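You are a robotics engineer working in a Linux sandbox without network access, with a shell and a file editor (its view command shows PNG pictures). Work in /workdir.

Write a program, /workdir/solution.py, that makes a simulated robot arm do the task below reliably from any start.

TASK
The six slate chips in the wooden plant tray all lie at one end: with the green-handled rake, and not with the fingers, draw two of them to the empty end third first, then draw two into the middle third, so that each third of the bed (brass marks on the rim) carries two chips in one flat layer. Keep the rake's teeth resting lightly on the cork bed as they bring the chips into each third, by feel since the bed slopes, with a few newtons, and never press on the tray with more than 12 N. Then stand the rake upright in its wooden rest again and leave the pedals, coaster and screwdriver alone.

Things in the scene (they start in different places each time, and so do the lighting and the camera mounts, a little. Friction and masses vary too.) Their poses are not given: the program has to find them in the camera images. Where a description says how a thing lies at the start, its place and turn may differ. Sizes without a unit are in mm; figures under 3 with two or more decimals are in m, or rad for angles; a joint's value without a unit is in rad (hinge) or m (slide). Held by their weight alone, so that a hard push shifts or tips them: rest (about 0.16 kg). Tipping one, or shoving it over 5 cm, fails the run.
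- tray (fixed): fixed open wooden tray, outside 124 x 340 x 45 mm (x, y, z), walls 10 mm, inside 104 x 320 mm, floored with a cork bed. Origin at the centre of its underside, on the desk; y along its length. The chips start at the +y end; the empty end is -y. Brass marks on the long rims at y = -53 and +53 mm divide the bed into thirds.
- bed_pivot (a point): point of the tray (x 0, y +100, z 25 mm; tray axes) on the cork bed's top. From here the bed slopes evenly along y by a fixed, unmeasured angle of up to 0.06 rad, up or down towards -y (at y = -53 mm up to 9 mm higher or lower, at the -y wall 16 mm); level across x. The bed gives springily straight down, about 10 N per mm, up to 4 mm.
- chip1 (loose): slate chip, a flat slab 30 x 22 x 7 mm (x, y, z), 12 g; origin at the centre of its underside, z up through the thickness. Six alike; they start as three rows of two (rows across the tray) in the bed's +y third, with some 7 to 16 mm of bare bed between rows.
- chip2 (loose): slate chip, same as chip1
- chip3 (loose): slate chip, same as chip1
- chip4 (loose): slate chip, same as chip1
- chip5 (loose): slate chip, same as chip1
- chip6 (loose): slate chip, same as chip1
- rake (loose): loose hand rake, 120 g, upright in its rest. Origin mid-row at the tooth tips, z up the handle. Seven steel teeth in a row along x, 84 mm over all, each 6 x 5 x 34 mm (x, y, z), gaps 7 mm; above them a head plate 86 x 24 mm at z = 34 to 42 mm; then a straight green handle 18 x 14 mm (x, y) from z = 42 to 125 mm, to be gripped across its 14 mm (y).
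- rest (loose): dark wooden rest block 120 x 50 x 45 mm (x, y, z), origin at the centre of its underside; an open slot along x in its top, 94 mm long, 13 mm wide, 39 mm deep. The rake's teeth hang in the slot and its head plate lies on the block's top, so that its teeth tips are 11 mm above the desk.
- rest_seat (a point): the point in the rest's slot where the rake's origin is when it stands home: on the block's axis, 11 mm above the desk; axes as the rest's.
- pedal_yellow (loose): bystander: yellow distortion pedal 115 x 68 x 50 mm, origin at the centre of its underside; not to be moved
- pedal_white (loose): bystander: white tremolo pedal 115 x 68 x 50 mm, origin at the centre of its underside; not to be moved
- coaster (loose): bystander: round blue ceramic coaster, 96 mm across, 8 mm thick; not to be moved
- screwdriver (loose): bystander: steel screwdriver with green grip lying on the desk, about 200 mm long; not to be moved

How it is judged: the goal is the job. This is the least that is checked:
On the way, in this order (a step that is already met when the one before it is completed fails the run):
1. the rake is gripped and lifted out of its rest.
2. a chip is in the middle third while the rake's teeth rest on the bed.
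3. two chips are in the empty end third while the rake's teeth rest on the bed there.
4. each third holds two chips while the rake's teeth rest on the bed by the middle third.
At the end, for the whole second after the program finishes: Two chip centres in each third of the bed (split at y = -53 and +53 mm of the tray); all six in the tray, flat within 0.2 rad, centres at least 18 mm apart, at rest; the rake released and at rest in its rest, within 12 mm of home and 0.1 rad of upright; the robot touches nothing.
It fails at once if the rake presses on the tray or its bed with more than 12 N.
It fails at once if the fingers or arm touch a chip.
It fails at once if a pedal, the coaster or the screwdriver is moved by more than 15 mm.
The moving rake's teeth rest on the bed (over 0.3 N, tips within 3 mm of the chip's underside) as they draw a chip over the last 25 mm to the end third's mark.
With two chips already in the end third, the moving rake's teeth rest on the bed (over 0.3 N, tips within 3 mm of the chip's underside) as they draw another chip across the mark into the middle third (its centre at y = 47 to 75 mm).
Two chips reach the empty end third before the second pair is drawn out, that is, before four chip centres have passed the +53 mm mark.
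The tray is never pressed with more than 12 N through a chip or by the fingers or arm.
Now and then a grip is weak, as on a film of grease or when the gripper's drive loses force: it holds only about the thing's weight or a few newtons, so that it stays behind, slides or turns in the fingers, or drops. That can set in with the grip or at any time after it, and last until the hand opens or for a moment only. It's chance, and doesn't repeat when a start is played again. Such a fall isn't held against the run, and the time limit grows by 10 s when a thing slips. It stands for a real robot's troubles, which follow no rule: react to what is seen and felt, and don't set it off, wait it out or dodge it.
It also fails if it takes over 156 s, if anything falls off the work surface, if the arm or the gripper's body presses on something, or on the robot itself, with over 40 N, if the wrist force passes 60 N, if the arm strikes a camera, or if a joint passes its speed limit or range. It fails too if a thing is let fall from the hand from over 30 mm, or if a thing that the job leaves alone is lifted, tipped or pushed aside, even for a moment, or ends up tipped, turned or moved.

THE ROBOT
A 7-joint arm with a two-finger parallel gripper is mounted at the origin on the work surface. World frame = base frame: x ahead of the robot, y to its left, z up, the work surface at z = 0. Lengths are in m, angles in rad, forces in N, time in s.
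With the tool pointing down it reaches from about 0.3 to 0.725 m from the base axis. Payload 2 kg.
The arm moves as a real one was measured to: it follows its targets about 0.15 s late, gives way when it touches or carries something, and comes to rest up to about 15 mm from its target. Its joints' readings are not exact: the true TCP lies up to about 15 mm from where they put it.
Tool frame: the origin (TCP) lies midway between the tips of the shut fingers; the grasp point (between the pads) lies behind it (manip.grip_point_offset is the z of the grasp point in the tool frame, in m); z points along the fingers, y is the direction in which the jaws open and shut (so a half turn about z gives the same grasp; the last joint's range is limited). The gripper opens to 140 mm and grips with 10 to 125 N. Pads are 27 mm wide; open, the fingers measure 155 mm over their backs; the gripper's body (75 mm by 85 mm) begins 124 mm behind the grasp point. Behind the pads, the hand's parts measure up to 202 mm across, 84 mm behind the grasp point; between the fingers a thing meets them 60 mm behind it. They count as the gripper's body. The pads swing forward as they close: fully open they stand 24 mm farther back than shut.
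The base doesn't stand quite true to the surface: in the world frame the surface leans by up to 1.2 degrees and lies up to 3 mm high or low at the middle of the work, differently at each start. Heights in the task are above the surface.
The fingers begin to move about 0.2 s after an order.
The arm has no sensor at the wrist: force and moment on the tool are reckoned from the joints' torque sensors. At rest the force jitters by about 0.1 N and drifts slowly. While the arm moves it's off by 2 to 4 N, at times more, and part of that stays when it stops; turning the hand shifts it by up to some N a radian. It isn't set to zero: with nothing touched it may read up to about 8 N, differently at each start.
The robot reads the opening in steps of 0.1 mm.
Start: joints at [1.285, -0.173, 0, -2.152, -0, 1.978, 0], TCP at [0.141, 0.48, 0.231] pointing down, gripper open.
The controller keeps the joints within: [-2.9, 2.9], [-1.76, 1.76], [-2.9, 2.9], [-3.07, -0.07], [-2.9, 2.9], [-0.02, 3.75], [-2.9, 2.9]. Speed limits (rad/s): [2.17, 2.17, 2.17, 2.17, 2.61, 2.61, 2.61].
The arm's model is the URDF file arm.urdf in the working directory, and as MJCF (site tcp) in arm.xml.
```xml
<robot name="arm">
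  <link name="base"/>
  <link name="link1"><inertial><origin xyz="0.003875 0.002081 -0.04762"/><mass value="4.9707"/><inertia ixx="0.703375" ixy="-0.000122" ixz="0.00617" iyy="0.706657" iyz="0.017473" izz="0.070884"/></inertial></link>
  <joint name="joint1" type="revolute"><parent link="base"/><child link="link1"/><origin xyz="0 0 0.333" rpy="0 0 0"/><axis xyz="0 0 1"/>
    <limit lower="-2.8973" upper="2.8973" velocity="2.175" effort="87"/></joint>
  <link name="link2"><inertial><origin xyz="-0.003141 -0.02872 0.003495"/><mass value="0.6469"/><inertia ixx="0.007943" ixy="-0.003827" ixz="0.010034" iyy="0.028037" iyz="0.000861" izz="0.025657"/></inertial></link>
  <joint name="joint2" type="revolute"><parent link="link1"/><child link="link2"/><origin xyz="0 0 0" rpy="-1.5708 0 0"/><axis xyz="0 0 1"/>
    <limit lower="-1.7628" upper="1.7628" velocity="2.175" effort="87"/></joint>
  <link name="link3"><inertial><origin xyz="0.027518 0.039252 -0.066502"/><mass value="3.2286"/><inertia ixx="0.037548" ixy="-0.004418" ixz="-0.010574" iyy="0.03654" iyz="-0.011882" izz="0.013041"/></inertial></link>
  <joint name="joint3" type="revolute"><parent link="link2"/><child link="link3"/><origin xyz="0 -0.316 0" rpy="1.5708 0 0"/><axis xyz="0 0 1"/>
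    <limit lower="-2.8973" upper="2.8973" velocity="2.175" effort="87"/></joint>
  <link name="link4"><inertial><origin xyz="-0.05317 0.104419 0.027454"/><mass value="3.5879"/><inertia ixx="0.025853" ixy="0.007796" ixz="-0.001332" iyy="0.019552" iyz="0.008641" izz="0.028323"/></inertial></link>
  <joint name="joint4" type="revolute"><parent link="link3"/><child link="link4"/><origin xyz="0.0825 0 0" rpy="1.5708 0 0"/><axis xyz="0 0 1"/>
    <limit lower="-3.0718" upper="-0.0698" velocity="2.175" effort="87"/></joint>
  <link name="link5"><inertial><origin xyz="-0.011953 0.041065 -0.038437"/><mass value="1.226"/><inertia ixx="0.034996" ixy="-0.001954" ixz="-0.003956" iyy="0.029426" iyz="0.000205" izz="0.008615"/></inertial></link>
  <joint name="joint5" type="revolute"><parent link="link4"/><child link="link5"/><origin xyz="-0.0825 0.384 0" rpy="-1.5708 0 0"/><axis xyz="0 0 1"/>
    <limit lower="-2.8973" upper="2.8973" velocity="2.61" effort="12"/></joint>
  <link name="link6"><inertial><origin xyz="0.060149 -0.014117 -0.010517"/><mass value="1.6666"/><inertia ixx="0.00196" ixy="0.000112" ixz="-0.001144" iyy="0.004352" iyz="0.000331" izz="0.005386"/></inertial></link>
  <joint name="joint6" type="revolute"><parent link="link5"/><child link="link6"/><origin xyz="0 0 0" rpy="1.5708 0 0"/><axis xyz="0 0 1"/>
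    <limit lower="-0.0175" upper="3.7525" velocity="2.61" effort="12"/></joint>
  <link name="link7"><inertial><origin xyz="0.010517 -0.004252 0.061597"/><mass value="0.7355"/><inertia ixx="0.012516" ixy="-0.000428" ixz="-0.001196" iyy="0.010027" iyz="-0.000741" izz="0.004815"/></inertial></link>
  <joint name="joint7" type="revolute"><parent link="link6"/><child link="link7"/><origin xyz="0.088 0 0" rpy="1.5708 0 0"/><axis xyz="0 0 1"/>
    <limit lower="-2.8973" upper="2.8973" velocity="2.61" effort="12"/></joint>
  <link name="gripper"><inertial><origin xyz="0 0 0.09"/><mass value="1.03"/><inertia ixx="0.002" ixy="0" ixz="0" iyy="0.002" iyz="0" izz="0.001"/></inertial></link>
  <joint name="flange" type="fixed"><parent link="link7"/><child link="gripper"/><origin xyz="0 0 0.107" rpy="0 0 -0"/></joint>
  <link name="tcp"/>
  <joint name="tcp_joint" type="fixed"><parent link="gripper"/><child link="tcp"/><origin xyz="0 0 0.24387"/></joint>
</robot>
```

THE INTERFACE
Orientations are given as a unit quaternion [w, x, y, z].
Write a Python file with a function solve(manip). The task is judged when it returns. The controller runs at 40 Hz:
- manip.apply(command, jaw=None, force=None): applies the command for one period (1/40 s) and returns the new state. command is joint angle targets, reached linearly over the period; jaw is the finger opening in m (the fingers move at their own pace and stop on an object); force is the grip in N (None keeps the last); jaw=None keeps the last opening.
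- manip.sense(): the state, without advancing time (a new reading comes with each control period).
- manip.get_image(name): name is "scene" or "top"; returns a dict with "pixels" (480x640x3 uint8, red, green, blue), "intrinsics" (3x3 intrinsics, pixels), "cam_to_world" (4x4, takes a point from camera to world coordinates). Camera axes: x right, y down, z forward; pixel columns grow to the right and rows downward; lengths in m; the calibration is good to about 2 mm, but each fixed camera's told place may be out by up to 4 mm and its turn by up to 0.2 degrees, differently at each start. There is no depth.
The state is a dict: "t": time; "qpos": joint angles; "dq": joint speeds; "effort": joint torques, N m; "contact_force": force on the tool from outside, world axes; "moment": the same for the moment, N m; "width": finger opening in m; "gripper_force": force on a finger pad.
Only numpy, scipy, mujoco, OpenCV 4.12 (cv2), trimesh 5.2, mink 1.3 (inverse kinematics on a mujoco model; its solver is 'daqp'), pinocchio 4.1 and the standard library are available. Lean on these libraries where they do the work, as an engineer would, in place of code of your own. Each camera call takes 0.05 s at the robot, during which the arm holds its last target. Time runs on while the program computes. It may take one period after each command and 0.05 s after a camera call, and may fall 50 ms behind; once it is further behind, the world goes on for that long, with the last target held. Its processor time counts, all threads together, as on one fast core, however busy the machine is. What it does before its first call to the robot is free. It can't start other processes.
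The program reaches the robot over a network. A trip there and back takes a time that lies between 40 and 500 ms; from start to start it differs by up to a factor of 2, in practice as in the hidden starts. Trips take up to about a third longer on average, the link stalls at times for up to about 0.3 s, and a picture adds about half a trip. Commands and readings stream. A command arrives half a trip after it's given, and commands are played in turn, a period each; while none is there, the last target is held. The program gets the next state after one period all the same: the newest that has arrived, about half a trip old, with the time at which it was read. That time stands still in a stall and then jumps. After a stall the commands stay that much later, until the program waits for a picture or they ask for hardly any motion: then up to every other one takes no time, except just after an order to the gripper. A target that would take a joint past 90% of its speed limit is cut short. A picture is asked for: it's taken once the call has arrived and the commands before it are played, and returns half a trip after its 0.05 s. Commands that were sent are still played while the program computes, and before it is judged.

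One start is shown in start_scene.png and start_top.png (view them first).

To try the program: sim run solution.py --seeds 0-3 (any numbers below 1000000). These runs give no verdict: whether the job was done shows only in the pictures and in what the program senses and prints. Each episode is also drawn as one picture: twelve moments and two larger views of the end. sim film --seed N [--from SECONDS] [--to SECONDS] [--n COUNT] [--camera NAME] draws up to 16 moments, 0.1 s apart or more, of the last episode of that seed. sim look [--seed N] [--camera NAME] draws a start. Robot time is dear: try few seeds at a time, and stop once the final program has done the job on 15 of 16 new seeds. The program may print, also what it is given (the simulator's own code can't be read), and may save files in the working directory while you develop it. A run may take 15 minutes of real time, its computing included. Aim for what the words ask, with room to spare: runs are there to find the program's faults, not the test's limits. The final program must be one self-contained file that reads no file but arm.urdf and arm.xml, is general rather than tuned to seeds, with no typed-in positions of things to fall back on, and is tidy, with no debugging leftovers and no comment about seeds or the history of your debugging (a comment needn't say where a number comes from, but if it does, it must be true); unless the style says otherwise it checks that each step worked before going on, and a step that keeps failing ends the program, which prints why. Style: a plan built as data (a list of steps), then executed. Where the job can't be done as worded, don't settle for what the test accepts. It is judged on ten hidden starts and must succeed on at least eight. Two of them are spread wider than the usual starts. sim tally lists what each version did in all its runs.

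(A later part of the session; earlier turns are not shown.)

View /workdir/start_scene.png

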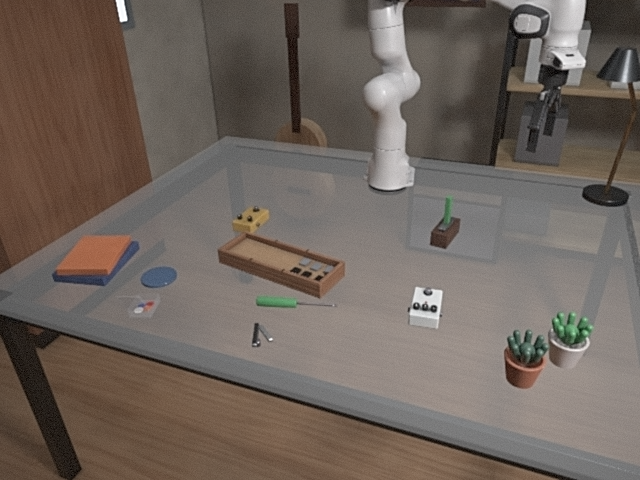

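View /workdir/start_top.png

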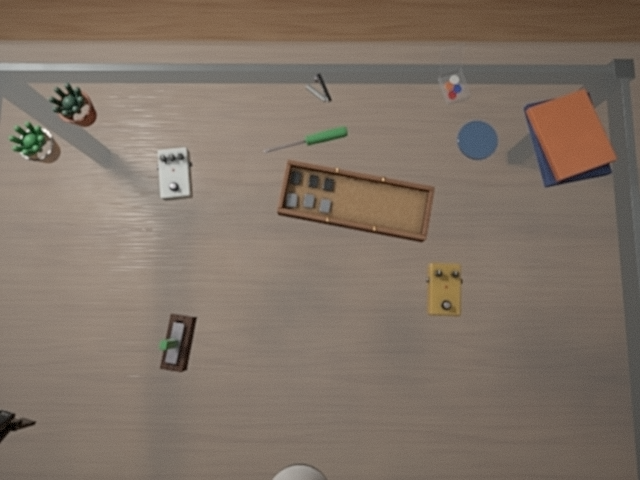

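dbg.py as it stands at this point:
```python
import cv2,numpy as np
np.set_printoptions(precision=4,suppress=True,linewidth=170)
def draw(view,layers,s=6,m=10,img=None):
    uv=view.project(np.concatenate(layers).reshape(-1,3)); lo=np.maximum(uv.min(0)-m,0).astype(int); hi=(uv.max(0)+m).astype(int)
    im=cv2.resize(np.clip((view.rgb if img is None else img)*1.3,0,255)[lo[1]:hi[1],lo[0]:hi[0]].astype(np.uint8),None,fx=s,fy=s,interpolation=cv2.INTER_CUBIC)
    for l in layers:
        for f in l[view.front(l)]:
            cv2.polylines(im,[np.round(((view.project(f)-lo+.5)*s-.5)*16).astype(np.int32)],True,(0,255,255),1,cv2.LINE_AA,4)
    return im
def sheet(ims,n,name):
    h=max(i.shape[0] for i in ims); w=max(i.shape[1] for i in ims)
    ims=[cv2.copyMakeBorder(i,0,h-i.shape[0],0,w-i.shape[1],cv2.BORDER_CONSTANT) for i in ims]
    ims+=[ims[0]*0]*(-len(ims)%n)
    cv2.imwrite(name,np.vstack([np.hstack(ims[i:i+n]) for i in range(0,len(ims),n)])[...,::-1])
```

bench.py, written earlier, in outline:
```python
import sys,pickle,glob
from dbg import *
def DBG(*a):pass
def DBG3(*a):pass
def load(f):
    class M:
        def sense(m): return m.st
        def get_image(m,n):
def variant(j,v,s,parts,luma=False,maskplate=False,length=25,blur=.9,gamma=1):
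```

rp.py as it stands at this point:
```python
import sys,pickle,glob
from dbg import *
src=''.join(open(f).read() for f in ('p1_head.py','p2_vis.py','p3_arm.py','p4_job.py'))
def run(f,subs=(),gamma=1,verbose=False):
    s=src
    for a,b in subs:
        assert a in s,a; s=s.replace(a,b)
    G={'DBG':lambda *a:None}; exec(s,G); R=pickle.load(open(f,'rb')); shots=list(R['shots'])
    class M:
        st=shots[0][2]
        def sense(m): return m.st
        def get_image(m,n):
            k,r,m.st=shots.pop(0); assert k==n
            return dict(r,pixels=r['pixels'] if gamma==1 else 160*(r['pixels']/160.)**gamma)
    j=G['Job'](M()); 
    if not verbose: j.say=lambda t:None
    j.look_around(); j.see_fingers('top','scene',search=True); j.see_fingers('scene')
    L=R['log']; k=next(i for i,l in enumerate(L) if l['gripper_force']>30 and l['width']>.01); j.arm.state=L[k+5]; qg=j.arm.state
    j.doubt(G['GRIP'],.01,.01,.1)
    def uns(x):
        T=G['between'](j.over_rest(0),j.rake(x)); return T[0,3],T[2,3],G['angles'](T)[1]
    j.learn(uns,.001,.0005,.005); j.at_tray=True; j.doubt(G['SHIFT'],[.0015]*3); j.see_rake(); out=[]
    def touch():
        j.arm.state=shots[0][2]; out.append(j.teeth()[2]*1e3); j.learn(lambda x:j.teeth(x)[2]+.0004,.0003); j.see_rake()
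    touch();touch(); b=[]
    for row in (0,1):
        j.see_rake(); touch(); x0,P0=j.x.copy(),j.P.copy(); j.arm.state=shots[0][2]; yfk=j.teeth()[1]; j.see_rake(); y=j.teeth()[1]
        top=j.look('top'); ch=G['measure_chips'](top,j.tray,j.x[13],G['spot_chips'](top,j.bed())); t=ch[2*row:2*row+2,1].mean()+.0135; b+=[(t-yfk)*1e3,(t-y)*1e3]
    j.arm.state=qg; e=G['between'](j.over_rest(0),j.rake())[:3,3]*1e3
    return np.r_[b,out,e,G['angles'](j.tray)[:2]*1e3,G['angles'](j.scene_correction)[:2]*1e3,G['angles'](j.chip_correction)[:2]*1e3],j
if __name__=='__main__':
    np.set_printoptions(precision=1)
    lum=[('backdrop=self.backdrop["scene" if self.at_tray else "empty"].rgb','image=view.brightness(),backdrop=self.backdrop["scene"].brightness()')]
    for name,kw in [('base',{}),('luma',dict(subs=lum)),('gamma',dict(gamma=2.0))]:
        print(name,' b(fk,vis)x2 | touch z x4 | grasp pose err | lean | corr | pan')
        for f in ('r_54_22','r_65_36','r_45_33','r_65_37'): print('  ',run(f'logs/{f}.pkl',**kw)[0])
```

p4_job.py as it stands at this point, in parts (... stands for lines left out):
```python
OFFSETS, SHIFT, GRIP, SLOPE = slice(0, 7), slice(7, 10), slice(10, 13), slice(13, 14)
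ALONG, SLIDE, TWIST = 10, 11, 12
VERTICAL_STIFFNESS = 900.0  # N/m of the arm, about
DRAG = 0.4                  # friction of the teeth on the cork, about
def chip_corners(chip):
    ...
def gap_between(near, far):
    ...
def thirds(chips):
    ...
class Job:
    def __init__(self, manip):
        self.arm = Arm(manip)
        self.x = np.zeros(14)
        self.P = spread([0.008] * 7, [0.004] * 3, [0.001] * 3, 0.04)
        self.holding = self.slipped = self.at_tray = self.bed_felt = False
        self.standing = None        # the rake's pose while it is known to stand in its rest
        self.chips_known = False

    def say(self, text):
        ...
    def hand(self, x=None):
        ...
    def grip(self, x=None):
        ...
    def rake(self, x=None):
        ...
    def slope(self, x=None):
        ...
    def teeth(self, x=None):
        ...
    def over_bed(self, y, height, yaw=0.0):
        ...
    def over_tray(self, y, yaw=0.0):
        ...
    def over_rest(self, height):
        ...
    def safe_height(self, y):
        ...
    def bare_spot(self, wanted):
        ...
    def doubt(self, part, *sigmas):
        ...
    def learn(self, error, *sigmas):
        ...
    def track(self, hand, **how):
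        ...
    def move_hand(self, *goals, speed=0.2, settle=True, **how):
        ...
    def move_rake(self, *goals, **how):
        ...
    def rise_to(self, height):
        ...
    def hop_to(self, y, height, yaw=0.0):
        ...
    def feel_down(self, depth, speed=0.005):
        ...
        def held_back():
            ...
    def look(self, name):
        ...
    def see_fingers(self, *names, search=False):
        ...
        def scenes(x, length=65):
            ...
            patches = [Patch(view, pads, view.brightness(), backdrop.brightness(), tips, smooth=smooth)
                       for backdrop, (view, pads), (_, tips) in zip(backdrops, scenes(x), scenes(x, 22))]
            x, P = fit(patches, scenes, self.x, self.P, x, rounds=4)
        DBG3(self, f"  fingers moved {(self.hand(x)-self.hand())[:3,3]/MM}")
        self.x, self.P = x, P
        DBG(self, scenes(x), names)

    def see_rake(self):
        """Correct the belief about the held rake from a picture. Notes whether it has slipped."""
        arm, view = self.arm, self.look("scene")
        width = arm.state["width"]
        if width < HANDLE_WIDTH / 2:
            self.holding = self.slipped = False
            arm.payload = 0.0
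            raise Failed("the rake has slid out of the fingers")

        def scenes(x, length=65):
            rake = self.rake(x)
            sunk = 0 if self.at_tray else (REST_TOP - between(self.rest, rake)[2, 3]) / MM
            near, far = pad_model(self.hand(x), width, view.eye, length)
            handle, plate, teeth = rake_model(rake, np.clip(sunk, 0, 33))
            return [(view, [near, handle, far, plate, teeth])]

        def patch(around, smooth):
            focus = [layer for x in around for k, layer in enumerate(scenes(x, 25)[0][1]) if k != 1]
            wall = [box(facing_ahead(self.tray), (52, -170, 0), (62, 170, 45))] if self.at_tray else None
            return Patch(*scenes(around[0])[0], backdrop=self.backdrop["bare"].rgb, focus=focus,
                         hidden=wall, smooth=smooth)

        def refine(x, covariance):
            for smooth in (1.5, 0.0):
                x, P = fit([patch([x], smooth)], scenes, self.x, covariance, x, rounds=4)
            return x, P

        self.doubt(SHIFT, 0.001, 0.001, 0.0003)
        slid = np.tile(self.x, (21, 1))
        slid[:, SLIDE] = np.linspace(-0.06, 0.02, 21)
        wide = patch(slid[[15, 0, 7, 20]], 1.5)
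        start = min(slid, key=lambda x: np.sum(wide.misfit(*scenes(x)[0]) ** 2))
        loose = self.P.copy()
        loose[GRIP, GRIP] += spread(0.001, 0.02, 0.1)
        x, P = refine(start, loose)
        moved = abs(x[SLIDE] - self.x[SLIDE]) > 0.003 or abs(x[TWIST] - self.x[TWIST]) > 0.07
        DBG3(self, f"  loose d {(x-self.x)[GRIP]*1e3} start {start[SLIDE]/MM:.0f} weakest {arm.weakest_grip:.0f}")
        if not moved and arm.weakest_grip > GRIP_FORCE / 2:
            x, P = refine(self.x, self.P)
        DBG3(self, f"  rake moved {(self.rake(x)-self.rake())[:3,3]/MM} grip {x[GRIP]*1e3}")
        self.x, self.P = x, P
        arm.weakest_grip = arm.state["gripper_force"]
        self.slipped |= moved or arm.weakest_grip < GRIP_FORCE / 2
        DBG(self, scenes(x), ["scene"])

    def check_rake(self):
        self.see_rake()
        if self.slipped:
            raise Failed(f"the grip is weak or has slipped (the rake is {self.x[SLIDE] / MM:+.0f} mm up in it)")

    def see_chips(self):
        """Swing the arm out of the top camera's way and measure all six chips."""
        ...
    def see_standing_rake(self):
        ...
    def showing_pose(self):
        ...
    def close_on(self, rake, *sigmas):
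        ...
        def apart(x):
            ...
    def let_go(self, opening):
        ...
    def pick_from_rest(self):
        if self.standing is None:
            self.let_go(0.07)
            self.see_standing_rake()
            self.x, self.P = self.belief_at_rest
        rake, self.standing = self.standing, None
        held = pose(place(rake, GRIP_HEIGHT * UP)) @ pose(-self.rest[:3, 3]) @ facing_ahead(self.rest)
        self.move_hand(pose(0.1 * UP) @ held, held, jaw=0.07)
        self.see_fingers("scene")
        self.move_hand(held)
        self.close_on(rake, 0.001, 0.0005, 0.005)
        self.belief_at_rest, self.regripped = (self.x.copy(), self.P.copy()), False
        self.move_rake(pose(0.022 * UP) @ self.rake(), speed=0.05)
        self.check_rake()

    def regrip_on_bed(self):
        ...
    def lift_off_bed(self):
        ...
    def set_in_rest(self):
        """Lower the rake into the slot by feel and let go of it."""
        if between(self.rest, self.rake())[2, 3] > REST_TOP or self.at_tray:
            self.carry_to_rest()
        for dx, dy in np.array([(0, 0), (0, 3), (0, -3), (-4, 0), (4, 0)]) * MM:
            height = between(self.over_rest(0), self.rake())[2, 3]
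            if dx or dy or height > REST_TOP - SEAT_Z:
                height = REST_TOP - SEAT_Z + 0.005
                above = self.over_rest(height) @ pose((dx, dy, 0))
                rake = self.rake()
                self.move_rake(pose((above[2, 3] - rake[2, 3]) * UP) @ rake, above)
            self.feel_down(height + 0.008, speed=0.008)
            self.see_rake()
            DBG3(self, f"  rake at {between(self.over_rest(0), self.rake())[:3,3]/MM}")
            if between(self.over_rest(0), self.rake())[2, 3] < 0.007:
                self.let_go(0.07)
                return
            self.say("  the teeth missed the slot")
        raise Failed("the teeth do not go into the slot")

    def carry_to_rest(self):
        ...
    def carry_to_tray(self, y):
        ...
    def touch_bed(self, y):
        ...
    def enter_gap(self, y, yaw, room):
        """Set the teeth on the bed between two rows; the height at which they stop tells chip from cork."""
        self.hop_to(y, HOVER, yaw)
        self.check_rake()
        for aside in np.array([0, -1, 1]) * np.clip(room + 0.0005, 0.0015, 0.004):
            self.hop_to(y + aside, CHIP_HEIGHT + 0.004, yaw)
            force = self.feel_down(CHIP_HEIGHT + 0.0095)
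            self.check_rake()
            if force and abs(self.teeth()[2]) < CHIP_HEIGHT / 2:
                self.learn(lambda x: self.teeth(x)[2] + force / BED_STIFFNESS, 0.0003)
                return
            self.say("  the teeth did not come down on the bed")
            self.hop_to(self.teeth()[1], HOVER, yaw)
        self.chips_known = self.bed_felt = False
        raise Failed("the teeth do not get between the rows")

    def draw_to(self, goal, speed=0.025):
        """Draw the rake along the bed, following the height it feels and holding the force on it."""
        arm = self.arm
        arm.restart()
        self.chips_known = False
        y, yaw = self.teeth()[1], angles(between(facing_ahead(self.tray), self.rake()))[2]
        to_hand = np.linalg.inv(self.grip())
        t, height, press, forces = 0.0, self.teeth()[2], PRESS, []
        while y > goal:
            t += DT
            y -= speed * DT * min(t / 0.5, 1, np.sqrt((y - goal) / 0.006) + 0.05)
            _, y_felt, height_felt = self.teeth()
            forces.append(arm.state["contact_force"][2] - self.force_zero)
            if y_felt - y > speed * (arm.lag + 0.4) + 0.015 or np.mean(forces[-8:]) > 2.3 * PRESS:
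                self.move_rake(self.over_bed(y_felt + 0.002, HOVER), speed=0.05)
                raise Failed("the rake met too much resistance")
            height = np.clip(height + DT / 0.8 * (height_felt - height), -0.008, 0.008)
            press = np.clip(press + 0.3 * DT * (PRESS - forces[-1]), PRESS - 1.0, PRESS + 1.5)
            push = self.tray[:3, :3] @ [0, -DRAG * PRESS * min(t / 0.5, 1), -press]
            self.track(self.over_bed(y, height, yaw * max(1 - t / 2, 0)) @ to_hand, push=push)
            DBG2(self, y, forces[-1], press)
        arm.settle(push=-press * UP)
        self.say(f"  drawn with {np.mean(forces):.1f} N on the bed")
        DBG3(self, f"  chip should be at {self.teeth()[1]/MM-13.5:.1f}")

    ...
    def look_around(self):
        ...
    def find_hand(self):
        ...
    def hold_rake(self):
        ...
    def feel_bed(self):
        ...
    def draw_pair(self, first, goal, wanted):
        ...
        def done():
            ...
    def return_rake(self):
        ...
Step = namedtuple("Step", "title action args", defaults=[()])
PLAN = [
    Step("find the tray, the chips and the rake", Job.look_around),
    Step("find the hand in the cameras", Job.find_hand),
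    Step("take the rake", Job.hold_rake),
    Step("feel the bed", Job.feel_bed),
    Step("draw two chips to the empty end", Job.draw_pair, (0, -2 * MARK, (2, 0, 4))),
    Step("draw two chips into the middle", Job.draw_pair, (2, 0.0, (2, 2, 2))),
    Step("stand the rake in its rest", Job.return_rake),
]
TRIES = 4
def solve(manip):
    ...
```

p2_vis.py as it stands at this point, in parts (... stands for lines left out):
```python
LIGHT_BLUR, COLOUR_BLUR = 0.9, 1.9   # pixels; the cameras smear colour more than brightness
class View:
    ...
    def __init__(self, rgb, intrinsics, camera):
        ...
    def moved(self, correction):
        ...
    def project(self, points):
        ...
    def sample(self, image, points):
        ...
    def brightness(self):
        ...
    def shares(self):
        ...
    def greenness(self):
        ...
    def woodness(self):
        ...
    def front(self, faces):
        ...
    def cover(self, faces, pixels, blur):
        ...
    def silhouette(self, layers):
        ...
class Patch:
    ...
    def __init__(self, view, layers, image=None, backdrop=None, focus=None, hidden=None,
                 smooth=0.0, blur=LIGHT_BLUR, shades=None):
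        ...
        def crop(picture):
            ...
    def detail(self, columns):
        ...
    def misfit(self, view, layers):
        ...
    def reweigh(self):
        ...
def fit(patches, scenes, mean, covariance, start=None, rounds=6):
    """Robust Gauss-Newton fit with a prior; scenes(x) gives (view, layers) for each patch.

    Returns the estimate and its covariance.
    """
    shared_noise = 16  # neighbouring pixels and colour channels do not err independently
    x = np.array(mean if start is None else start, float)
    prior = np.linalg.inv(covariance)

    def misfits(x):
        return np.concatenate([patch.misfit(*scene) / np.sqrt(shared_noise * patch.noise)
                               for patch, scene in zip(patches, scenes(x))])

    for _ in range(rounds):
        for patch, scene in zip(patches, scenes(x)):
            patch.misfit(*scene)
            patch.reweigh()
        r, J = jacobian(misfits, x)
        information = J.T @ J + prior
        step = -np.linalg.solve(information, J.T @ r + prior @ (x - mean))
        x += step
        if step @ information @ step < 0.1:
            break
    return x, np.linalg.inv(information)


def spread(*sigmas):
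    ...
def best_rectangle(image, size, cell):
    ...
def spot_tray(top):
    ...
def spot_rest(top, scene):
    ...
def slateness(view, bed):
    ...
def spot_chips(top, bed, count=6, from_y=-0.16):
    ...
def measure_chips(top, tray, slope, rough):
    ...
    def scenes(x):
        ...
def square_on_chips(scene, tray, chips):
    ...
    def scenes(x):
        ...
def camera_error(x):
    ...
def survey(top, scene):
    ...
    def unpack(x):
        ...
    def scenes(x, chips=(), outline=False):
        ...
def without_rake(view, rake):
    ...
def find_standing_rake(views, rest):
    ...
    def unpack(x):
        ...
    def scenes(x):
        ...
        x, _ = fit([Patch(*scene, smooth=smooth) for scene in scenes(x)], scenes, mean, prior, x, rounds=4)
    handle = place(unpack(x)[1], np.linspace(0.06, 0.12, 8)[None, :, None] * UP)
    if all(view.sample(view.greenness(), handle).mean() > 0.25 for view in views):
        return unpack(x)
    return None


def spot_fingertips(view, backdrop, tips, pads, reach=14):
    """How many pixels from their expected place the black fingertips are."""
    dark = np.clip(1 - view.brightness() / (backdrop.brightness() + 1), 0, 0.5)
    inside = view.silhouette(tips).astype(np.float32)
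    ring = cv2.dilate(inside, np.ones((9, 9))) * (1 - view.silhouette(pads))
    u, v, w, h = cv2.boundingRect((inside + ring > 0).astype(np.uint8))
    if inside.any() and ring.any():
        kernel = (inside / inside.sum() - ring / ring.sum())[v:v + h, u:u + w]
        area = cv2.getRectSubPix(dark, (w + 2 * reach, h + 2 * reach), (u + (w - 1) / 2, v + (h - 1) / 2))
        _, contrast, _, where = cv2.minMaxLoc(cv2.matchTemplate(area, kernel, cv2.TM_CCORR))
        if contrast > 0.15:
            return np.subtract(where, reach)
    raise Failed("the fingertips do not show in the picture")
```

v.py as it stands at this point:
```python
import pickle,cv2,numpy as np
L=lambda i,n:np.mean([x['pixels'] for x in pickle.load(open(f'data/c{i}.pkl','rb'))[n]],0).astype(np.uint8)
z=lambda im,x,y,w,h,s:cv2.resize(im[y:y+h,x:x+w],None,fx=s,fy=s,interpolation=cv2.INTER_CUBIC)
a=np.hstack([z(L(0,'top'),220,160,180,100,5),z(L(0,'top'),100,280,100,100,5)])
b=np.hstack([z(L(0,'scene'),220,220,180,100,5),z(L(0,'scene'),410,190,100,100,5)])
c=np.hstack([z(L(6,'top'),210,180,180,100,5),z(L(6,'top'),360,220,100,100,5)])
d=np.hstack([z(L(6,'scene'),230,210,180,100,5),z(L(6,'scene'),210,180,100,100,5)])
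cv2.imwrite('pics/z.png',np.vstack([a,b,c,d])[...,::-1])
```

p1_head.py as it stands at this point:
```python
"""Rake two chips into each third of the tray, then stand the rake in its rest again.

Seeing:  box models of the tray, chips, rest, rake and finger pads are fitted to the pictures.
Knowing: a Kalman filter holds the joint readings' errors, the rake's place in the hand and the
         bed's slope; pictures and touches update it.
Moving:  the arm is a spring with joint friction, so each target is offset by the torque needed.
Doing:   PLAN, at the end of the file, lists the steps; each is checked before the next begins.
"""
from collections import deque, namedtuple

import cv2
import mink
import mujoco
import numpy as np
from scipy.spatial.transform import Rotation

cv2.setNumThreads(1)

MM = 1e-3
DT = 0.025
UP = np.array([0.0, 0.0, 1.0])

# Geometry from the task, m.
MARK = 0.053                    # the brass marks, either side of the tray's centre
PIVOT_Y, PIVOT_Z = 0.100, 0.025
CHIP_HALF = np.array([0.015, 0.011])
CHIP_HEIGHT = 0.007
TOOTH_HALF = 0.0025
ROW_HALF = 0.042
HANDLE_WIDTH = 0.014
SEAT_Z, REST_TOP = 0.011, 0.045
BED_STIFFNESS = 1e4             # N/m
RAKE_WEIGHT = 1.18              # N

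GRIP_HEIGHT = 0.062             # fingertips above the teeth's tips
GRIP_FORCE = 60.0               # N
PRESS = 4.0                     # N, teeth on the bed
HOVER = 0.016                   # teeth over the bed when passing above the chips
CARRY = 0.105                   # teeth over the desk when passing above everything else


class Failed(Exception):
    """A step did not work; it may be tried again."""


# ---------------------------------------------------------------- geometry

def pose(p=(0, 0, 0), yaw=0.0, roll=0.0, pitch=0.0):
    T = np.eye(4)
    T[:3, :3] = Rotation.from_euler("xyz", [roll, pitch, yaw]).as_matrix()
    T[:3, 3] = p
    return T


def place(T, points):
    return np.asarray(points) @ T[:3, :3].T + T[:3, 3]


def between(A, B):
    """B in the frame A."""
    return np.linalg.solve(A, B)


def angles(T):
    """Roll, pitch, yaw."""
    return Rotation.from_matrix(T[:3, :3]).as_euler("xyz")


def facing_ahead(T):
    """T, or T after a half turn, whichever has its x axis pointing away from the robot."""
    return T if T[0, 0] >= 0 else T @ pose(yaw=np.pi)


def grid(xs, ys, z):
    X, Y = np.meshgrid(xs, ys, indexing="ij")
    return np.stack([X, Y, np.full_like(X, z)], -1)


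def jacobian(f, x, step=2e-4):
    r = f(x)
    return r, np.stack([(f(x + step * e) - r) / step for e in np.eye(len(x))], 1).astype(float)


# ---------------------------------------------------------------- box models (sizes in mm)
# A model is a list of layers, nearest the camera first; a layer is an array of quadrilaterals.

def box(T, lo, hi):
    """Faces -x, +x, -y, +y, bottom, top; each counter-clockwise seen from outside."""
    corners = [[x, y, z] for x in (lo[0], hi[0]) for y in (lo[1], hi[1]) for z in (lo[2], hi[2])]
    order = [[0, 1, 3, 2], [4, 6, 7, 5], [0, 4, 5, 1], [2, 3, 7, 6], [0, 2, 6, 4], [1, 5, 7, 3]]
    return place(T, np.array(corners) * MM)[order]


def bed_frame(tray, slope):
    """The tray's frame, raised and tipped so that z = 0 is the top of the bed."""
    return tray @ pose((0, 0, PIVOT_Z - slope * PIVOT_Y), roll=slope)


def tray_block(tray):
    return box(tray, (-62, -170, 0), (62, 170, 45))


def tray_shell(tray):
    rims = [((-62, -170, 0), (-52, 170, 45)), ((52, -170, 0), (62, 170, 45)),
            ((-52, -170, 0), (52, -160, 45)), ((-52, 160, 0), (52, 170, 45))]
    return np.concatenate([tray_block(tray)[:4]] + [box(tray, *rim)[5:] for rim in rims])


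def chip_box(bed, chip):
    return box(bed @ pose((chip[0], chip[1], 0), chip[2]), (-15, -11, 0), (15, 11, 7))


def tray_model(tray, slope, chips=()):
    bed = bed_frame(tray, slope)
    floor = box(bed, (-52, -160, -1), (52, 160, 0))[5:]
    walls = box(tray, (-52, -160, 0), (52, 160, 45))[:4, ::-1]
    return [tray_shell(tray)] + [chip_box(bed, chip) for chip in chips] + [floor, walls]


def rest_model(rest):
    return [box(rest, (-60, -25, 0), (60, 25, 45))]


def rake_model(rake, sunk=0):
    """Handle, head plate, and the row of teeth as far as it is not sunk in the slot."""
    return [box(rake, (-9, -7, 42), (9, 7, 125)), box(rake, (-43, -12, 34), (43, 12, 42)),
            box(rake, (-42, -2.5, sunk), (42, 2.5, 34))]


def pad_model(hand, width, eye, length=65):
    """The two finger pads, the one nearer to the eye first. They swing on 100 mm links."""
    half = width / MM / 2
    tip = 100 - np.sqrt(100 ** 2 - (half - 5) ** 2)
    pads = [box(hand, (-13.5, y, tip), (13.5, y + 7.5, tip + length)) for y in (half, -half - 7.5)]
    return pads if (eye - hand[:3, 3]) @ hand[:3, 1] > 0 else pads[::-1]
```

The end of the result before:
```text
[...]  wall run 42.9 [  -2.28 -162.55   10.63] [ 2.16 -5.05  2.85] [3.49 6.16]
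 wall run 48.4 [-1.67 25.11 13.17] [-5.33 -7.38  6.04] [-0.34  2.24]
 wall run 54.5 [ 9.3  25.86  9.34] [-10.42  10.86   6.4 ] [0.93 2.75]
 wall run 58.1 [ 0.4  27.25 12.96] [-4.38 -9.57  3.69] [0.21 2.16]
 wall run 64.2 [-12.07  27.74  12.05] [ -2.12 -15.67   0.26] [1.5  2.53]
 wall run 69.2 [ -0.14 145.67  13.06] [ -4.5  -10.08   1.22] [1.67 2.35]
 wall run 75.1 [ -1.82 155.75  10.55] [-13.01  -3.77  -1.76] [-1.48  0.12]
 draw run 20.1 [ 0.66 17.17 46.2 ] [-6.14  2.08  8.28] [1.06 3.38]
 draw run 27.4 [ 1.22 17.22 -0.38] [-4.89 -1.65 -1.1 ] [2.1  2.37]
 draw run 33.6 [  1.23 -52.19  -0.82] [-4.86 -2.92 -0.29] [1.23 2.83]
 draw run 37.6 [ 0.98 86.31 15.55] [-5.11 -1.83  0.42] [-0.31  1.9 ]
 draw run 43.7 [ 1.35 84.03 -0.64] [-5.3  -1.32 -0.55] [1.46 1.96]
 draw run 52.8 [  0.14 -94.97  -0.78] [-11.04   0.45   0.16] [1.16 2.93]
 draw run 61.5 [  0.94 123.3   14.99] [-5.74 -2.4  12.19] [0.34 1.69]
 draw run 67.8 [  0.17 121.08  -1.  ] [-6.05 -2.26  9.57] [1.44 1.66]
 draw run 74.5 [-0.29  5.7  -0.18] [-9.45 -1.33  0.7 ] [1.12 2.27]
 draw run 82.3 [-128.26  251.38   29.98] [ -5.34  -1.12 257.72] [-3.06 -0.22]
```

```bash
cd /workdir; cat > rp.py <<'E'
import sys,pickle,glob
from dbg import *
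from multiprocessing import Pool
src=''.join(open(f).read() for f in ('p1_head.py','p2_vis.py','p3_arm.py','p4_job.py'))
def run(a,verbose=False):
    f,subs=a; s=src
    for a,b in subs:
        assert a in s,a; s=s.replace(a,b)
    G={'DBG':lambda *a:None,'DBG3':lambda j,t:verbose and j.say(t)}; exec(s,G); R=pickle.load(open(f'logs/{f}.pkl','rb')); shots=list(R['shots'])
    class M:
        st=shots[0][2]
        def sense(m): return m.st
        def get_image(m,n):
            k,r,m.st=shots.pop(0); assert k==n; return r
    j=G['Job'](M()); j.look_around(); j.see_fingers('top','scene',search=True); j.see_fingers('scene'); an=G['angles']; bt=G['between']
    L=R['log']; k=next(i for i,l in enumerate(L) if l['gripper_force']>30 and l['width']>.01); j.arm.state=L[k+5]; j.arm.set_jaws=lambda w:0
    j.close_on(j.over_rest(0),.001,.0005,.005); D=np.array(R['draw']); ends=list(D[np.r_[np.diff(D[:,0])>3,True],0]) if len(D) else []
    out=[]; pend=None; row=0; first=True; sl=[]; lastt=0
    while shots and .012<shots[0][2]['width']<.015:
        n,_,st=shots[0]; 
        if ends and st['t']>ends[0]:
            e=ends.pop(0); ys=[]
            for l in L:
                if e<l['t']<e+1.5: j.arm.state=l; ys.append((j.teeth()[1],an(bt(j.tray,j.rake()))[2]))
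            pend=min(ys)
        j.arm.state=st; p=j.teeth()
        if n=='top':
            top=j.look('top'); ch=G['measure_chips'](top,j.tray,j.slope(),G['spot_chips'](top,G['bed_frame'](j.tray,j.slope())))[2*row:2*row+2]; row+=1
            out+=[(ch[:,1].mean()+.0135-pend[0]-.0012)*1e3,((ch[1,1]-ch[0,1])/(ch[1,0]-ch[0,0])-pend[1])*40]; continue
        j.at_tray=abs(p[0])<.02 and abs(p[1])<.17
        if j.at_tray and first: j.doubt(G['SHIFT'],[.0015]*3); first=False
        if not j.at_tray and not first: break
        if f[0]=='w' and abs(p[1])>.1525: out+=[(np.sign(p[1])*(.1575+.0012)-p[1])*1e3,0]; shots.pop(0); continue
        if f[0]=='w' and abs(p[0])>.007: shots.pop(0); continue
        x0=j.x.copy(); j.arm.weakest_grip=60; j.slipped=False; j.see_rake(); sl.append(int(j.slipped))
        F=min(R['fits'],key=lambda F:abs(F['t']-st['t'])); x1=j.x; j.x=F['x']; tr=j.tray; j.tray=R['job']['tray']; h=j.teeth()[2]; j.x=x1; j.tray=tr
        if j.at_tray and h<.005: j.learn(lambda x:j.teeth(x)[2]+.0004,.0003)
    return np.array(out),j.x,sum(sl)
FILES=['r_54_22','w_54_23','r_65_36','r_45_33','w_45_33','r_65_37','r_61_-23','r_60_-33']
def table(name,subs,show=False):
    with Pool(4) as p: r=p.map(run,[(f,subs) for f in FILES])
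    b=np.array([o[0][:4] for o in r]); print(f'{name:12s} b',b[:,[0,2]].mean(1).round(1),'rms %.2f'%np.sqrt((b[:,[0,2]]**2).mean()),'yaw*40',b[:,[1,3]].mean(1).round(1),'slips',[o[2] for o in r])
    if show:
        for o in r: print('     ',(o[1]*1e3).round(0))
if __name__=='__main__':
    table('base',[],1)
    table('p.015',[('[0.008] * 7','[0.015] * 7')],1)
    table('p.015 n4',[('[0.008] * 7','[0.015] * 7'),('shared_noise = 16','shared_noise = 4')],1)
    table('p.03',[('[0.008] * 7','[0.03] * 7')])
    table('long',[('[0.008] * 7','[0.015] * 7'),('enumerate(scenes(x, 25)[0][1]) if k != 1','enumerate(scenes(x, 55)[0][1])')])
E
OMP_NUM_THREADS=1 python rp.py
```

```text
base         b [2.2 1.7 0.1 0.2 0.4 0.6 1.2 0.6] rms 1.18 yaw*40 [-0.   0.   0.2  1.2  0.   0.6  0.3  1.6] slips [0, 1, 4, 2, 1, 2, 0, 0]
      [ -0.  -3.   8.  -9.  17.   3. -14.  -0.  -0.  -7.  -1.   1. -23.  49.]
      [ -2.   0.   5.  -6.  17.   2. -10.   1.   3.  -5.   1.  -3.  43.  43.]
      [ -4.  -2.  16.  -2.  12.  -7. -17.  -3.   6.  -3.   4.  -4. 149.   4.]
      [ 1. -0.  2. -7. 18.  2. -5.  6.  3.  1.  2. -1. 62. 22.]
      [ 4. -1. -0. -6. 19.  1. -8.  4.  2. -1.  1. -1. 67. 29.]
      [  2.   4.   7.  -2.  17.   0. -15.  -3.  -3.  -2.  -4.  -3. -77. -31.]
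      [-14.   6.   7.  -2.  17.  -4. -17.  -4.   6.  -2.   4.   1.   4.  68.]
      [-19.  13.  10.   9.  22. -12. -12.  -5.   9.   2.   4.   1.  18. -33.]
p.015        b [ 1.8  1.4 -0.1 -0.4  0.1  0.2  0.8  0.4] rms 0.93 yaw*40 [-0.1  0.   0.   0.9  0.   0.5  0.6  1.7] slips [0, 1, 3, 1, 1, 1, 0, 0]
      [ -9.  -7.  13. -16.  22.   8. -26.   0.   1.  -8.  -1.   1. -23.  49.]
      [ -7.  -3.   6. -11.  22.   6. -21.   1.   4.  -5.   1.  -3.  40.  43.]
      [-13.  -4.  24.  -3.  13.  -7. -22.  -3.   6.  -4.   4.  -4. 148.   4.]
      [ -1.   1.  -1.  -8.  27.   5. -22.   5.   3.   1.   1.  -1.  51.  20.]
      [  2.  -5.  -1.  -9.  25.   3. -17.   4.   3.  -2.   1.  -1.  64.  28.]
      [  1.  12.   5.   3.  24.  -0. -26.  -4.  -3.   1.  -4.  -2. -83. -32.]
      [-30.   9.  15.   4.  24. -10. -22.  -4.   8.  -2.   4.   1.   7.  68.]
      [-37.  17.  24.  16.  26. -19. -19.  -5.  10.   1.   4.   1.  14. -33.]
p.015 n4     b [ 1.3  0.5 -0.1 -0.5 -0.5 -0.2 -0.9 -1.6] rms 0.96 yaw*40 [-0.8  0.  -0.2  0.9  0.   0.2  1.   1.9] slips [1, 1, 0, 2, 4, 1, 0, 0]
      [-32. -36.  24. -27.  32.   4. -62.  -1.   5. -20.  -2.   2. -49.  56.]
      [-24. -29.   9. -31.  31.  10. -47.   4.  12. -10.   2.  -2.  48.  40.]
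      [-33. -14.  34.   2.  13. -22. -36.  -7.  10. -14.  -2.   1. -20. -19.]
      [ -9.  -6.  -1. -15.  34.   6. -42.   1.   6.  -2.  -2.   2. -40.  21.]
      [ 11. -20. -18. -18.  38.   6. -51.   2.   4.  -6.   1.  -2.   3.   1.]
      [ -7.   4.   8.  -2.  26.  -4. -37.  -2.  -1.  -3.  -4.  -2. -88. -30.]
      [-57.  -4.  25.  -4.  26. -25. -34.   2.  19.  -6.   4.   1.   7.  67.]
      [-106.   12.   68.   16.   12.  -34.  -30.    2.   26.   -0.    4.    1.   14.  -44.]
p.03         b [ 1.7  1.  -0.2 -0.5  1.2  0.1  0.5  0.3] rms 0.91 yaw*40 [-0.8  0.  -0.1  0.8  0.   0.4  0.8  1.7] slips [1, 2, 3, 2, 2, 1, 0, 0]
long         b [-0.2  1.5 -0.6  0.8  1.2  1.5  0.3 -0.6] rms 1.37 yaw*40 [-0.2  0.   0.6  0.6  0.   0.4  0.5  2.4] slips [2, 1, 2, 1, 2, 3, 2, 0]
```

```bash
cd /workdir; cat > g1.py <<'E'
from bench import *
np.set_printoptions(precision=1)
ims=[]
def green(v):
    R,G,B=cv2.split(v.rgb); light=cv2.GaussianBlur(v.brightness(),(0,0),1.7); return (G-(R+B)/2), (G-np.maximum(R,B))/(light+20)
for f in ('r_54_23','r_54_22','r_65_36','r_45_33','r_65_37','r_61_-23','r_60_-33'):
    R=pickle.load(open(f'logs/{f}.pkl','rb'))
    class M: sense=lambda m:R['log'][0]
    j=Job(M()); out=[]; Fs=[F for F in R['fits'] if .012<F['state']['width']<.015]
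    for n,F in enumerate(Fs):
        v=View(F['rgb'].astype('f'),F['K'],F['cam']); j.x=F['x'].copy(); j.x[GRIP]=0; j.arm.state=F['state']
        def sc(s):
            x=j.x.copy(); x[SLIDE]=s; near,far=pad_model(j.hand(x),.0132,v.eye); return [near,rake_model(j.rake(x))[0]]
        o=[]
        for G in green(v):
            uv=v.project(np.concatenate(sc(-.06)+sc(.02)).reshape(-1,3)); lo=uv.min(0).astype(int)-4; hi=uv.max(0).astype(int)+5; cut=np.s_[lo[1]:hi[1],lo[0]:hi[0]]; px=np.mgrid[cut][::-1].reshape(2,-1).astype('f'); g=np.clip(G[cut].ravel(),0,None)
            S=np.arange(-.06,.0201,.001); c=[]
            for s in S:
                p,h=[v.cover(l[v.front(l)],px,1.9).sum(0) for l in sc(s)]; m=h*np.clip(1-p,0,1); c.append(np.corrcoef(m,g)[0,1])
            o+=[S[np.argmax(c)]*1e3,max(c)]
        out.append(o)
        if n in(0,1,5):
            ims+=[cv2.resize(a,None,fx=4,fy=4) for a in [v.rgb[cut].astype(np.uint8)]+[np.repeat(cv2.normalize(np.clip(G[cut],0,None),None,0,255,cv2.NORM_MINMAX).astype(np.uint8)[...,None],3,2) for G in green(v)[1:]]]
    out=np.array(out); print(f,out[:,0],'\n        ',out[:,2],out[:,3].min().round(2))
sheet(ims,12,'pics/z.png')
E
OMP_NUM_THREADS=1 python g1.py
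```

View /workdir/pics/z.png

```text
r_54_23 [-5. -5. -1.  2.  1. -2. -2.  0. -2.] 
         [-2. -3.  1.  3.  4.  1.  2.  2.  1.] 0.9
r_54_22 [-4. -5. -5. -6. -7. -7. -7. -5. -5. -6.] 
         [-2. -4. -5. -5. -7. -5. -5. -4. -5. -2.] 0.72
r_65_36 [-2. -2. -2. -2. -1. -1. -2. -2. -2. -2.] 
         [-2. -1. -1. -1. -1.  0. -2. -2. -1. -2.] 0.96
r_45_33 [-3. -2. -4. -2. -3. -2. -4. -3. -2. -8.] 
         [-1.  1. -1. -1. -1.  1. -2. -1.  0. -6.] 0.84
r_65_37 [-6. -6. -6. -8. -5. -7. -5. -6. -8. -8.] 
         [-3. -3. -3. -5. -3. -4. -3. -3. -4. -7.] 0.84
r_61_-23 [-2. -1. -2. -2. -1.  0. -3.  2.  1. -1.  0. -1. -2. -2.] 
         [ 0.  0. -1. -1.  0.  1. -1.  2.  1. -1.  0.  0.  1.  0.] 0.89
r_60_-33 [-3. -3. -2. -2. -3. -2. -2. -1. -2. -2. -3. -4. -2.] 
         [-2.  0.  1.  0. -1.  0.  0.  1.  0.  0. -1. -4. -1.] 0.83
```

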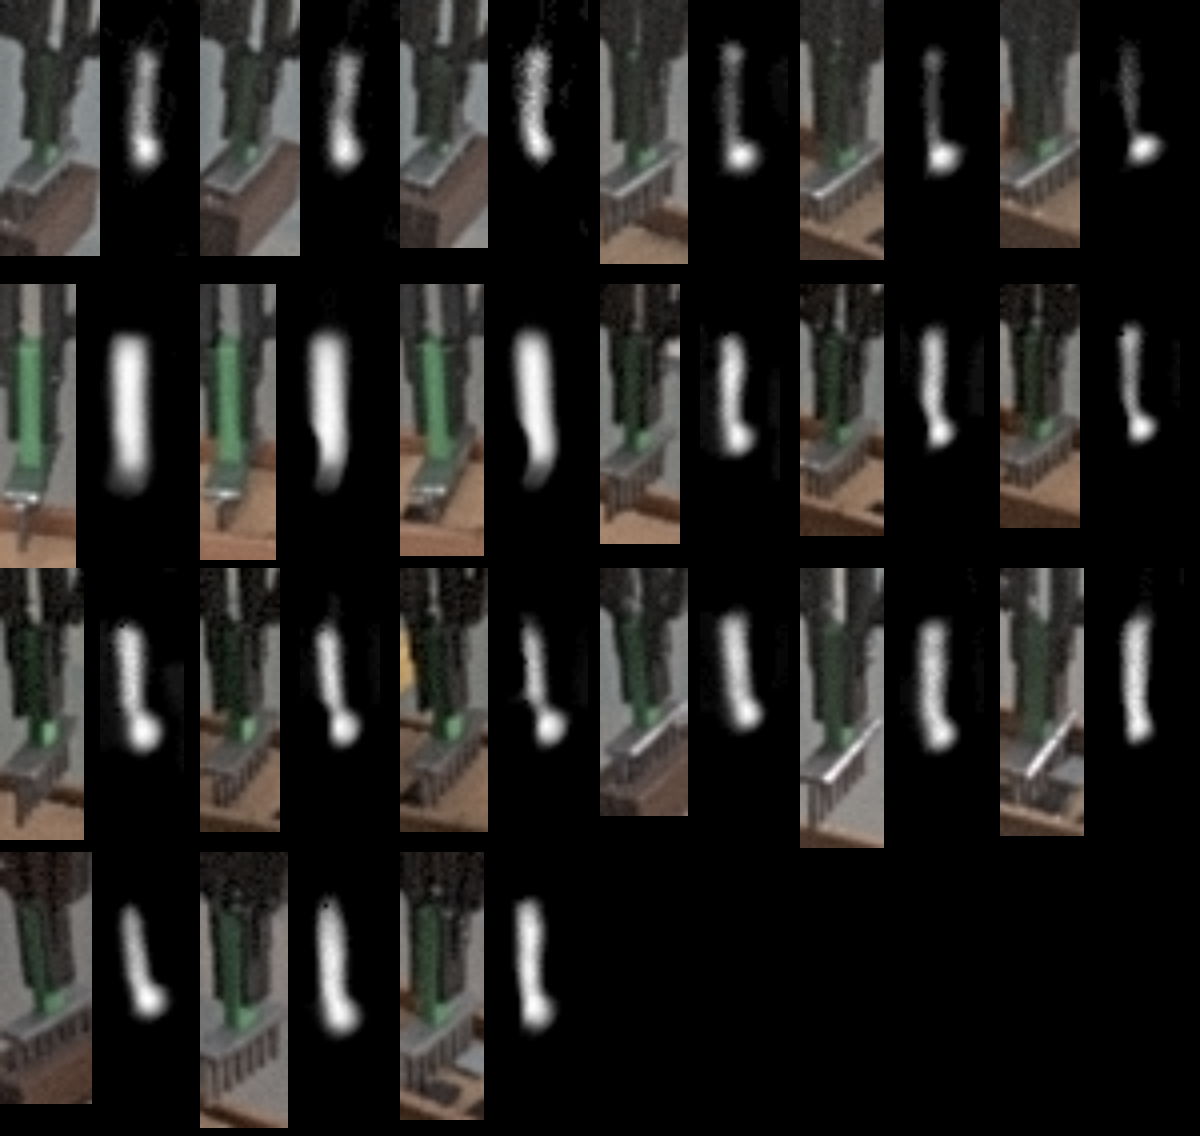

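```bash
cd /workdir; python - <<'E'
s=open('p2_vis.py').read()
s=s.replace('''def spot_fingertips(''','''def spot_handle(view, pad, rakes):
    """Which of some rake poses best explains the green that shows beside and below the near pad."""
    r, g, b = cv2.split(view.rgb)
    light = cv2.GaussianBlur(view.brightness(), (0, 0), COLOUR_BLUR)
    green = np.clip((g - np.maximum(r, b)) / (light + 20), 0, None)
    handles = [rake_model(rake)[0] for rake in rakes]
    u, v, w, h = cv2.boundingRect(cv2.dilate(view.silhouette(handles), np.ones((9, 9), np.uint8)))
    green = green[v:v + h, u:u + w].ravel()
    green = np.minimum(green, 0.5 * green.max())
    pixels = np.mgrid[v:v + h, u:u + w][::-1].reshape(2, -1).astype(np.float32)

    def cover(faces):
        return np.clip(view.cover(faces[view.front(faces)], pixels, COLOUR_BLUR).sum(0), 0, 1)

    clear = 1 - cover(pad)
    return np.argmax([np.corrcoef(np.minimum(cover(handle) * clear, 0.5), green)[0, 1] for handle in handles])


def spot_fingertips(''')
open('p2_vis.py','w').write(s)
s=open('p4_job.py').read()
a=s.index('    def see_rake'); b=s.index('    def check_rake')
s=s[:a]+'''    def see_rake(self, in_slot=False):
        """Correct the belief about the held rake from a picture, and note whether it has slipped.

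        In the slot the steel head does not stand out, so only the handle is looked for there.
        """
        arm, view = self.arm, self.look("scene")
        width = arm.state["width"]
        if width < HANDLE_WIDTH / 2:
            self.holding, self.slipped, arm.payload = False, False, 0.0
            raise Failed("the rake has slid out of the fingers")

        def scenes(x, length=65):
            near, far = pad_model(self.hand(x), width, view.eye, length)
            handle, plate, teeth = rake_model(self.rake(x))
            return [(view, [near, handle, far, plate, teeth])]

        def refine(x, covariance):
            wall = [box(facing_ahead(self.tray), (52, -170, 0), (62, 170, 45))] if self.at_tray else None
            for smooth in (1.5, 0.0):
                near, _, *others = scenes(x, 25)[0][1]
                patch = Patch(*scenes(x)[0], backdrop=self.backdrop["bare"].rgb, focus=[near] + others,
                              hidden=wall, smooth=smooth)
                x, P = fit([patch], scenes, self.x, covariance, x, rounds=4)
            return x, P

        slid = np.tile(self.x, (41, 1))
        slid[:, SLIDE] = np.linspace(-0.06, 0.02, 41)
        x = slid[spot_handle(view, scenes(self.x)[0][1][0], [self.rake(x) for x in slid])]
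        green=(x-self.x)[SLIDE]
        if abs(x[SLIDE] - self.x[SLIDE]) < 0.007:
            x = self.x
        if not in_slot:
            self.doubt(SHIFT, 0.001, 0.001, 0.0003)
        P = self.P.copy()
        P[SLIDE, SLIDE] += 0.02 ** 2
        if not in_slot:
            x, P = refine(x, P)
        moved = abs(x[SLIDE] - self.x[SLIDE]) > 0.0035
        DBG3(self, f"  green {green/MM:.1f} loose {(x-self.x)[SLIDE]*1e3:.1f} weakest {arm.weakest_grip:.0f}")
        x0=self.x
        if moved or arm.weakest_grip < GRIP_FORCE / 2:
            self.x, self.P = x, P
        elif not in_slot:
            self.x, self.P = refine(self.x, self.P)
        DBG3(self, f"  rake moved {(self.rake()-self.rake(x0))[:3,3]/MM} grip {self.x[GRIP]*1e3}")
        arm.weakest_grip = arm.state["gripper_force"]
        self.slipped |= moved or arm.weakest_grip < GRIP_FORCE / 2
        DBG(self, scenes(self.x), ["scene"])

'''+s[b:]
s=s.replace('''    def check_rake(self):
        self.see_rake()''','''    def check_rake(self, in_slot=False):
        self.see_rake(in_slot)''').replace('''speed=0.05)
        self.check_rake()''','''speed=0.05)
        self.check_rake(in_slot=True)''').replace('''speed=0.008)
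            self.see_rake()''','''speed=0.008)
            self.see_rake(in_slot=True)''').replace('[0.008] * 7','[0.015] * 7')
open('p4_job.py','w').write(s)
s=open('p1_head.py').read()
s=s.replace('''def rake_model(rake, sunk=0):
    """Handle, head plate, and the row of teeth as far as it is not sunk in the slot."""''','''def rake_model(rake):
    """Handle, head plate, row of teeth."""''').replace("(-42, -2.5, sunk)","(-42, -2.5, 0)")
open('p1_head.py','w').write(s)
s=open('rp.py').read()
s=s.replace("j.see_rake();","j.see_rake(not j.at_tray);").replace("G={'DBG':lambda *a:None,'DBG3':lambda j,t:verbose and j.say(t)}","GL=[]; G={'DBG':lambda *a:None,'DBG3':lambda j,t:t.startswith('  green') and GL.append([float(t.split()[k]) for k in (1,3)])}").replace("sum(sl)","sum(sl),np.array(GL)").replace("(o[1]*1e3).round(0))","(o[1]*1e3).round(0),'\\n          green',o[3][:,0].round(0),'loose',o[3][:,1])")
s=s[:s.index("    table('base'")]+"    table('base',[],1)\n"
open('rp.py','w').write(s)
E
OMP_NUM_THREADS=1 python rp.py
```

```text
base         b [-1.   1.2 -0.  -0.  -0.3 -0.3  0.7  0.4] rms 1.15 yaw*40 [-0.2  0.   0.   0.9  0.   0.4  0.6  1.5] slips [2, 0, 0, 0, 0, 1, 0, 0]
      [ -8.  -8.  12. -16.  22.   8. -25.   1.   2.  -7.  -1.   1. -21.  42.] 
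          green [-1. -4. -7. -7. -9. -0. -6. -4. -5.] loose [ 2.6  0.6  0.2  0.4 -8.5  4.9  0.7 -0.5 -0. ]
      [ -8.  -2.   7. -11.  24.   7. -22.  -0.   4.  -5.   0.   1.  -4.  42.] 
          green [ 1. -3. -7. -7. -3. -5. -3.] loose [ 2.2  0.6  0.5  0.3  0.6  0.3 -0.6]
      [-12.  -7.  21.  -2.  15. -11. -24.  -6.   5.  -7.  -3.   0. -11. -20.] 
          green [-2. -2. -4. -4. -4. -4. -4. -4. -4.] loose [ 2.6  1.4  0.1  0.8  0.6 -0.1  0.6  0.5 -0.5]
      [ -1.   1.  -1.  -8.  27.   6. -24.   3.   3.  -0.  -0.   0.   1.  22.] 
          green [-2. -0. -0. -1. -2. -0. -2. -2. -0.] loose [ 0.2  1.5  1.7 -0.4 -1.2  0.7 -1.3 -1.6  0.6]
      [ 10.   1.  -9.  -7.  27.   5. -27.   3.   2.  -1.   0.   0.   1.  23.] 
          green [-3.  0. -0. -5. -2. -0. -2.] loose [ 1.2  2.5  2.5 -1.2  1.   0.7 -3.2]
      [  4.   5.   2.  -2.  21.  -1. -23.  -0.  -2.  -0.  -2.  -4. -15. -32.] 
          green [-3. -2.  0. -2. -2. -2. -0. -2. -2.] loose [-3.5 -0.4  0.6 -0.8 -0.4  0.4 -0.6 -0.   0. ]
      [-27.   5.  17.  -2.  23.  -7. -18.  -3.   6.  -3.   5.   1.   9.  68.] 
          green [-1.  1. -0. -1.  1.  1. -1.  1.  4. -0.  2.  1.] loose [ 0.  -1.   0.4  1.1  0.  -1.9  0.6 -0.7  0.8 -0.3 -0.1  0.4]
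      [-33.  17.  23.  17.  26. -19. -19.  -5.   8.   1.   4.   1.  14. -33.] 
          green [-3.  1.  1. -1. -1. -1. -1.  1.  1. -1. -1.] loose [ 0.   0.5  0.7  0.4 -0.3 -1.  -0.3 -0.1 -0.5 -0.5 -0.8]
```

```bash
cd /workdir; python - <<'E'
s=open('p4_job.py').read()
a=s.index('        def refine(x, covariance)'); b=s.index('        DBG3(self, f"  green')
s=s[:a]+'''        def patch(around, smooth):
            focus = [layer for x in around for k, layer in enumerate(scenes(x, 25)[0][1]) if k != 1]
            wall = [box(facing_ahead(self.tray), (52, -170, 0), (62, 170, 45))] if self.at_tray else None
            return Patch(*scenes(around[0])[0], backdrop=self.backdrop["bare"].rgb, focus=focus,
                         hidden=wall, smooth=smooth)

        def refine(x, covariance):
            for smooth in (1.5, 0.0):
                x, P = fit([patch([x], smooth)], scenes, self.x, covariance, x, rounds=4)
            return x, P

        slid = np.tile(self.x, (41, 1))
        slid[:, SLIDE] = np.linspace(-0.06, 0.02, 41)
        x = slid[spot_handle(view, scenes(self.x)[0][1][0], [self.rake(x) for x in slid])]
        green=(x-self.x)[SLIDE]
        clearly_moved = abs(x[SLIDE] - self.x[SLIDE]) > 0.011
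        if not in_slot:
            self.doubt(SHIFT, 0.001, 0.001, 0.0003)
        P = self.P.copy()
        P[SLIDE, SLIDE] += 0.02 ** 2
        if in_slot:
            x = x if clearly_moved else self.x
        else:
            fits = [refine(start, P) for start in ([x] if clearly_moved else [x, self.x])]
            judge = patch([x for x, _ in fits], 0.0)
            x, P = min(fits, key=lambda found: np.abs(judge.misfit(*scenes(found[0])[0])).sum())
        moved = abs(x[SLIDE] - self.x[SLIDE]) > 0.004
'''+s[b:]
s=s.replace('''            if force and abs(self.teeth()[2]) < CHIP_HEIGHT / 2:
''','''            if force and self.teeth()[2] < CHIP_HEIGHT / 2:
''').replace('''        self.chips_known = self.bed_felt = False
''','''        self.chips_known = self.bed_felt = False
        self.doubt(GRIP, 0, 0.003, 0)
''')
open('p4_job.py','w').write(s)
s=open('p2_vis.py').read()
s=s.replace("0.5 * green.max()","0.35 * green.max()").replace("cover(handle) * clear, 0.5","cover(handle) * clear, 0.4")
open('p2_vis.py','w').write(s)
E
OMP_NUM_THREADS=1 python rp.py
```

```text
base         b [ 1.8  1.2 -0.  -0.  -0.3 -0.2  0.7  0.4] rms 0.89 yaw*40 [-0.1  0.   0.   0.9  0.   0.5  0.6  1.5] slips [0, 0, 0, 0, 0, 0, 0, 0]
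      [ -9.  -7.  13. -16.  22.   8. -26.   0.   1.  -8.  -1.   1. -23.  49.] 
          green [-1. -4. -7. -7. -9. -7. -5. -3. -5.] loose [ 2.6  0.6  0.2  0.4 -0.2 -0.4  0.9  0.  -0.2]
      [ -8.  -2.   7. -11.  24.   7. -22.  -0.   4.  -5.   0.   1.  -4.  42.] 
          green [-1. -3. -7. -7. -3. -5. -3.] loose [ 2.2  0.6  0.5  0.3  0.6  0.3 -0.6]
      [-12.  -7.  21.  -2.  15. -11. -24.  -6.   5.  -7.  -3.   0. -11. -20.] 
          green [-2. -4. -4. -4. -4. -4. -4. -4. -4.] loose [ 2.6  1.4  0.1  0.8  0.6 -0.1  0.6  0.5 -0.5]
      [ -1.   1.  -1.  -8.  27.   6. -24.   3.   3.  -0.  -0.   0.   1.  22.] 
          green [-4. -0. -0. -3. -2. -0. -2. -2. -2.] loose [-0.2  1.4  1.7 -0.4 -1.2  0.7 -1.3 -3.8  0.5]
      [ 10.   1.  -9.  -7.  27.   5. -27.   3.   2.  -1.   0.   0.   1.  23.] 
          green [-3. -2. -0. -5. -2. -0. -2.] loose [ 1.2  2.5  2.5 -1.3  1.   0.7 -3.2]
      [  2.  11.   3.   1.  23.   1. -24.  -2.  -2.   2.  -2.  -3. -19. -32.] 
          green [-3. -2. -1. -3. -1. -3. -1. -1. -3.] loose [-3.9 -1.7 -0.4 -1.5 -0.9 -0.2 -1.1 -0.4 -0.3]
      [-27.   5.  17.  -2.  23.  -7. -18.  -3.   6.  -3.   5.   1.   9.  68.] 
          green [-1.  1. -0. -1.  1.  1. -1.  1.  4. -0.  2.  1.] loose [ 0.  -1.   0.3  1.1  0.1 -1.9  0.6 -0.7  1.3 -0.3 -0.1  0.4]
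      [-33.  17.  23.  17.  26. -19. -19.  -5.   8.   1.   4.   1.  14. -33.] 
          green [-5.  1. -1. -1. -1. -1. -1.  1. -1. -1. -3.] loose [ 0.   0.5  0.7  0.4 -0.3 -1.  -0.3 -0.1 -0.5 -1.1 -0.8]
```

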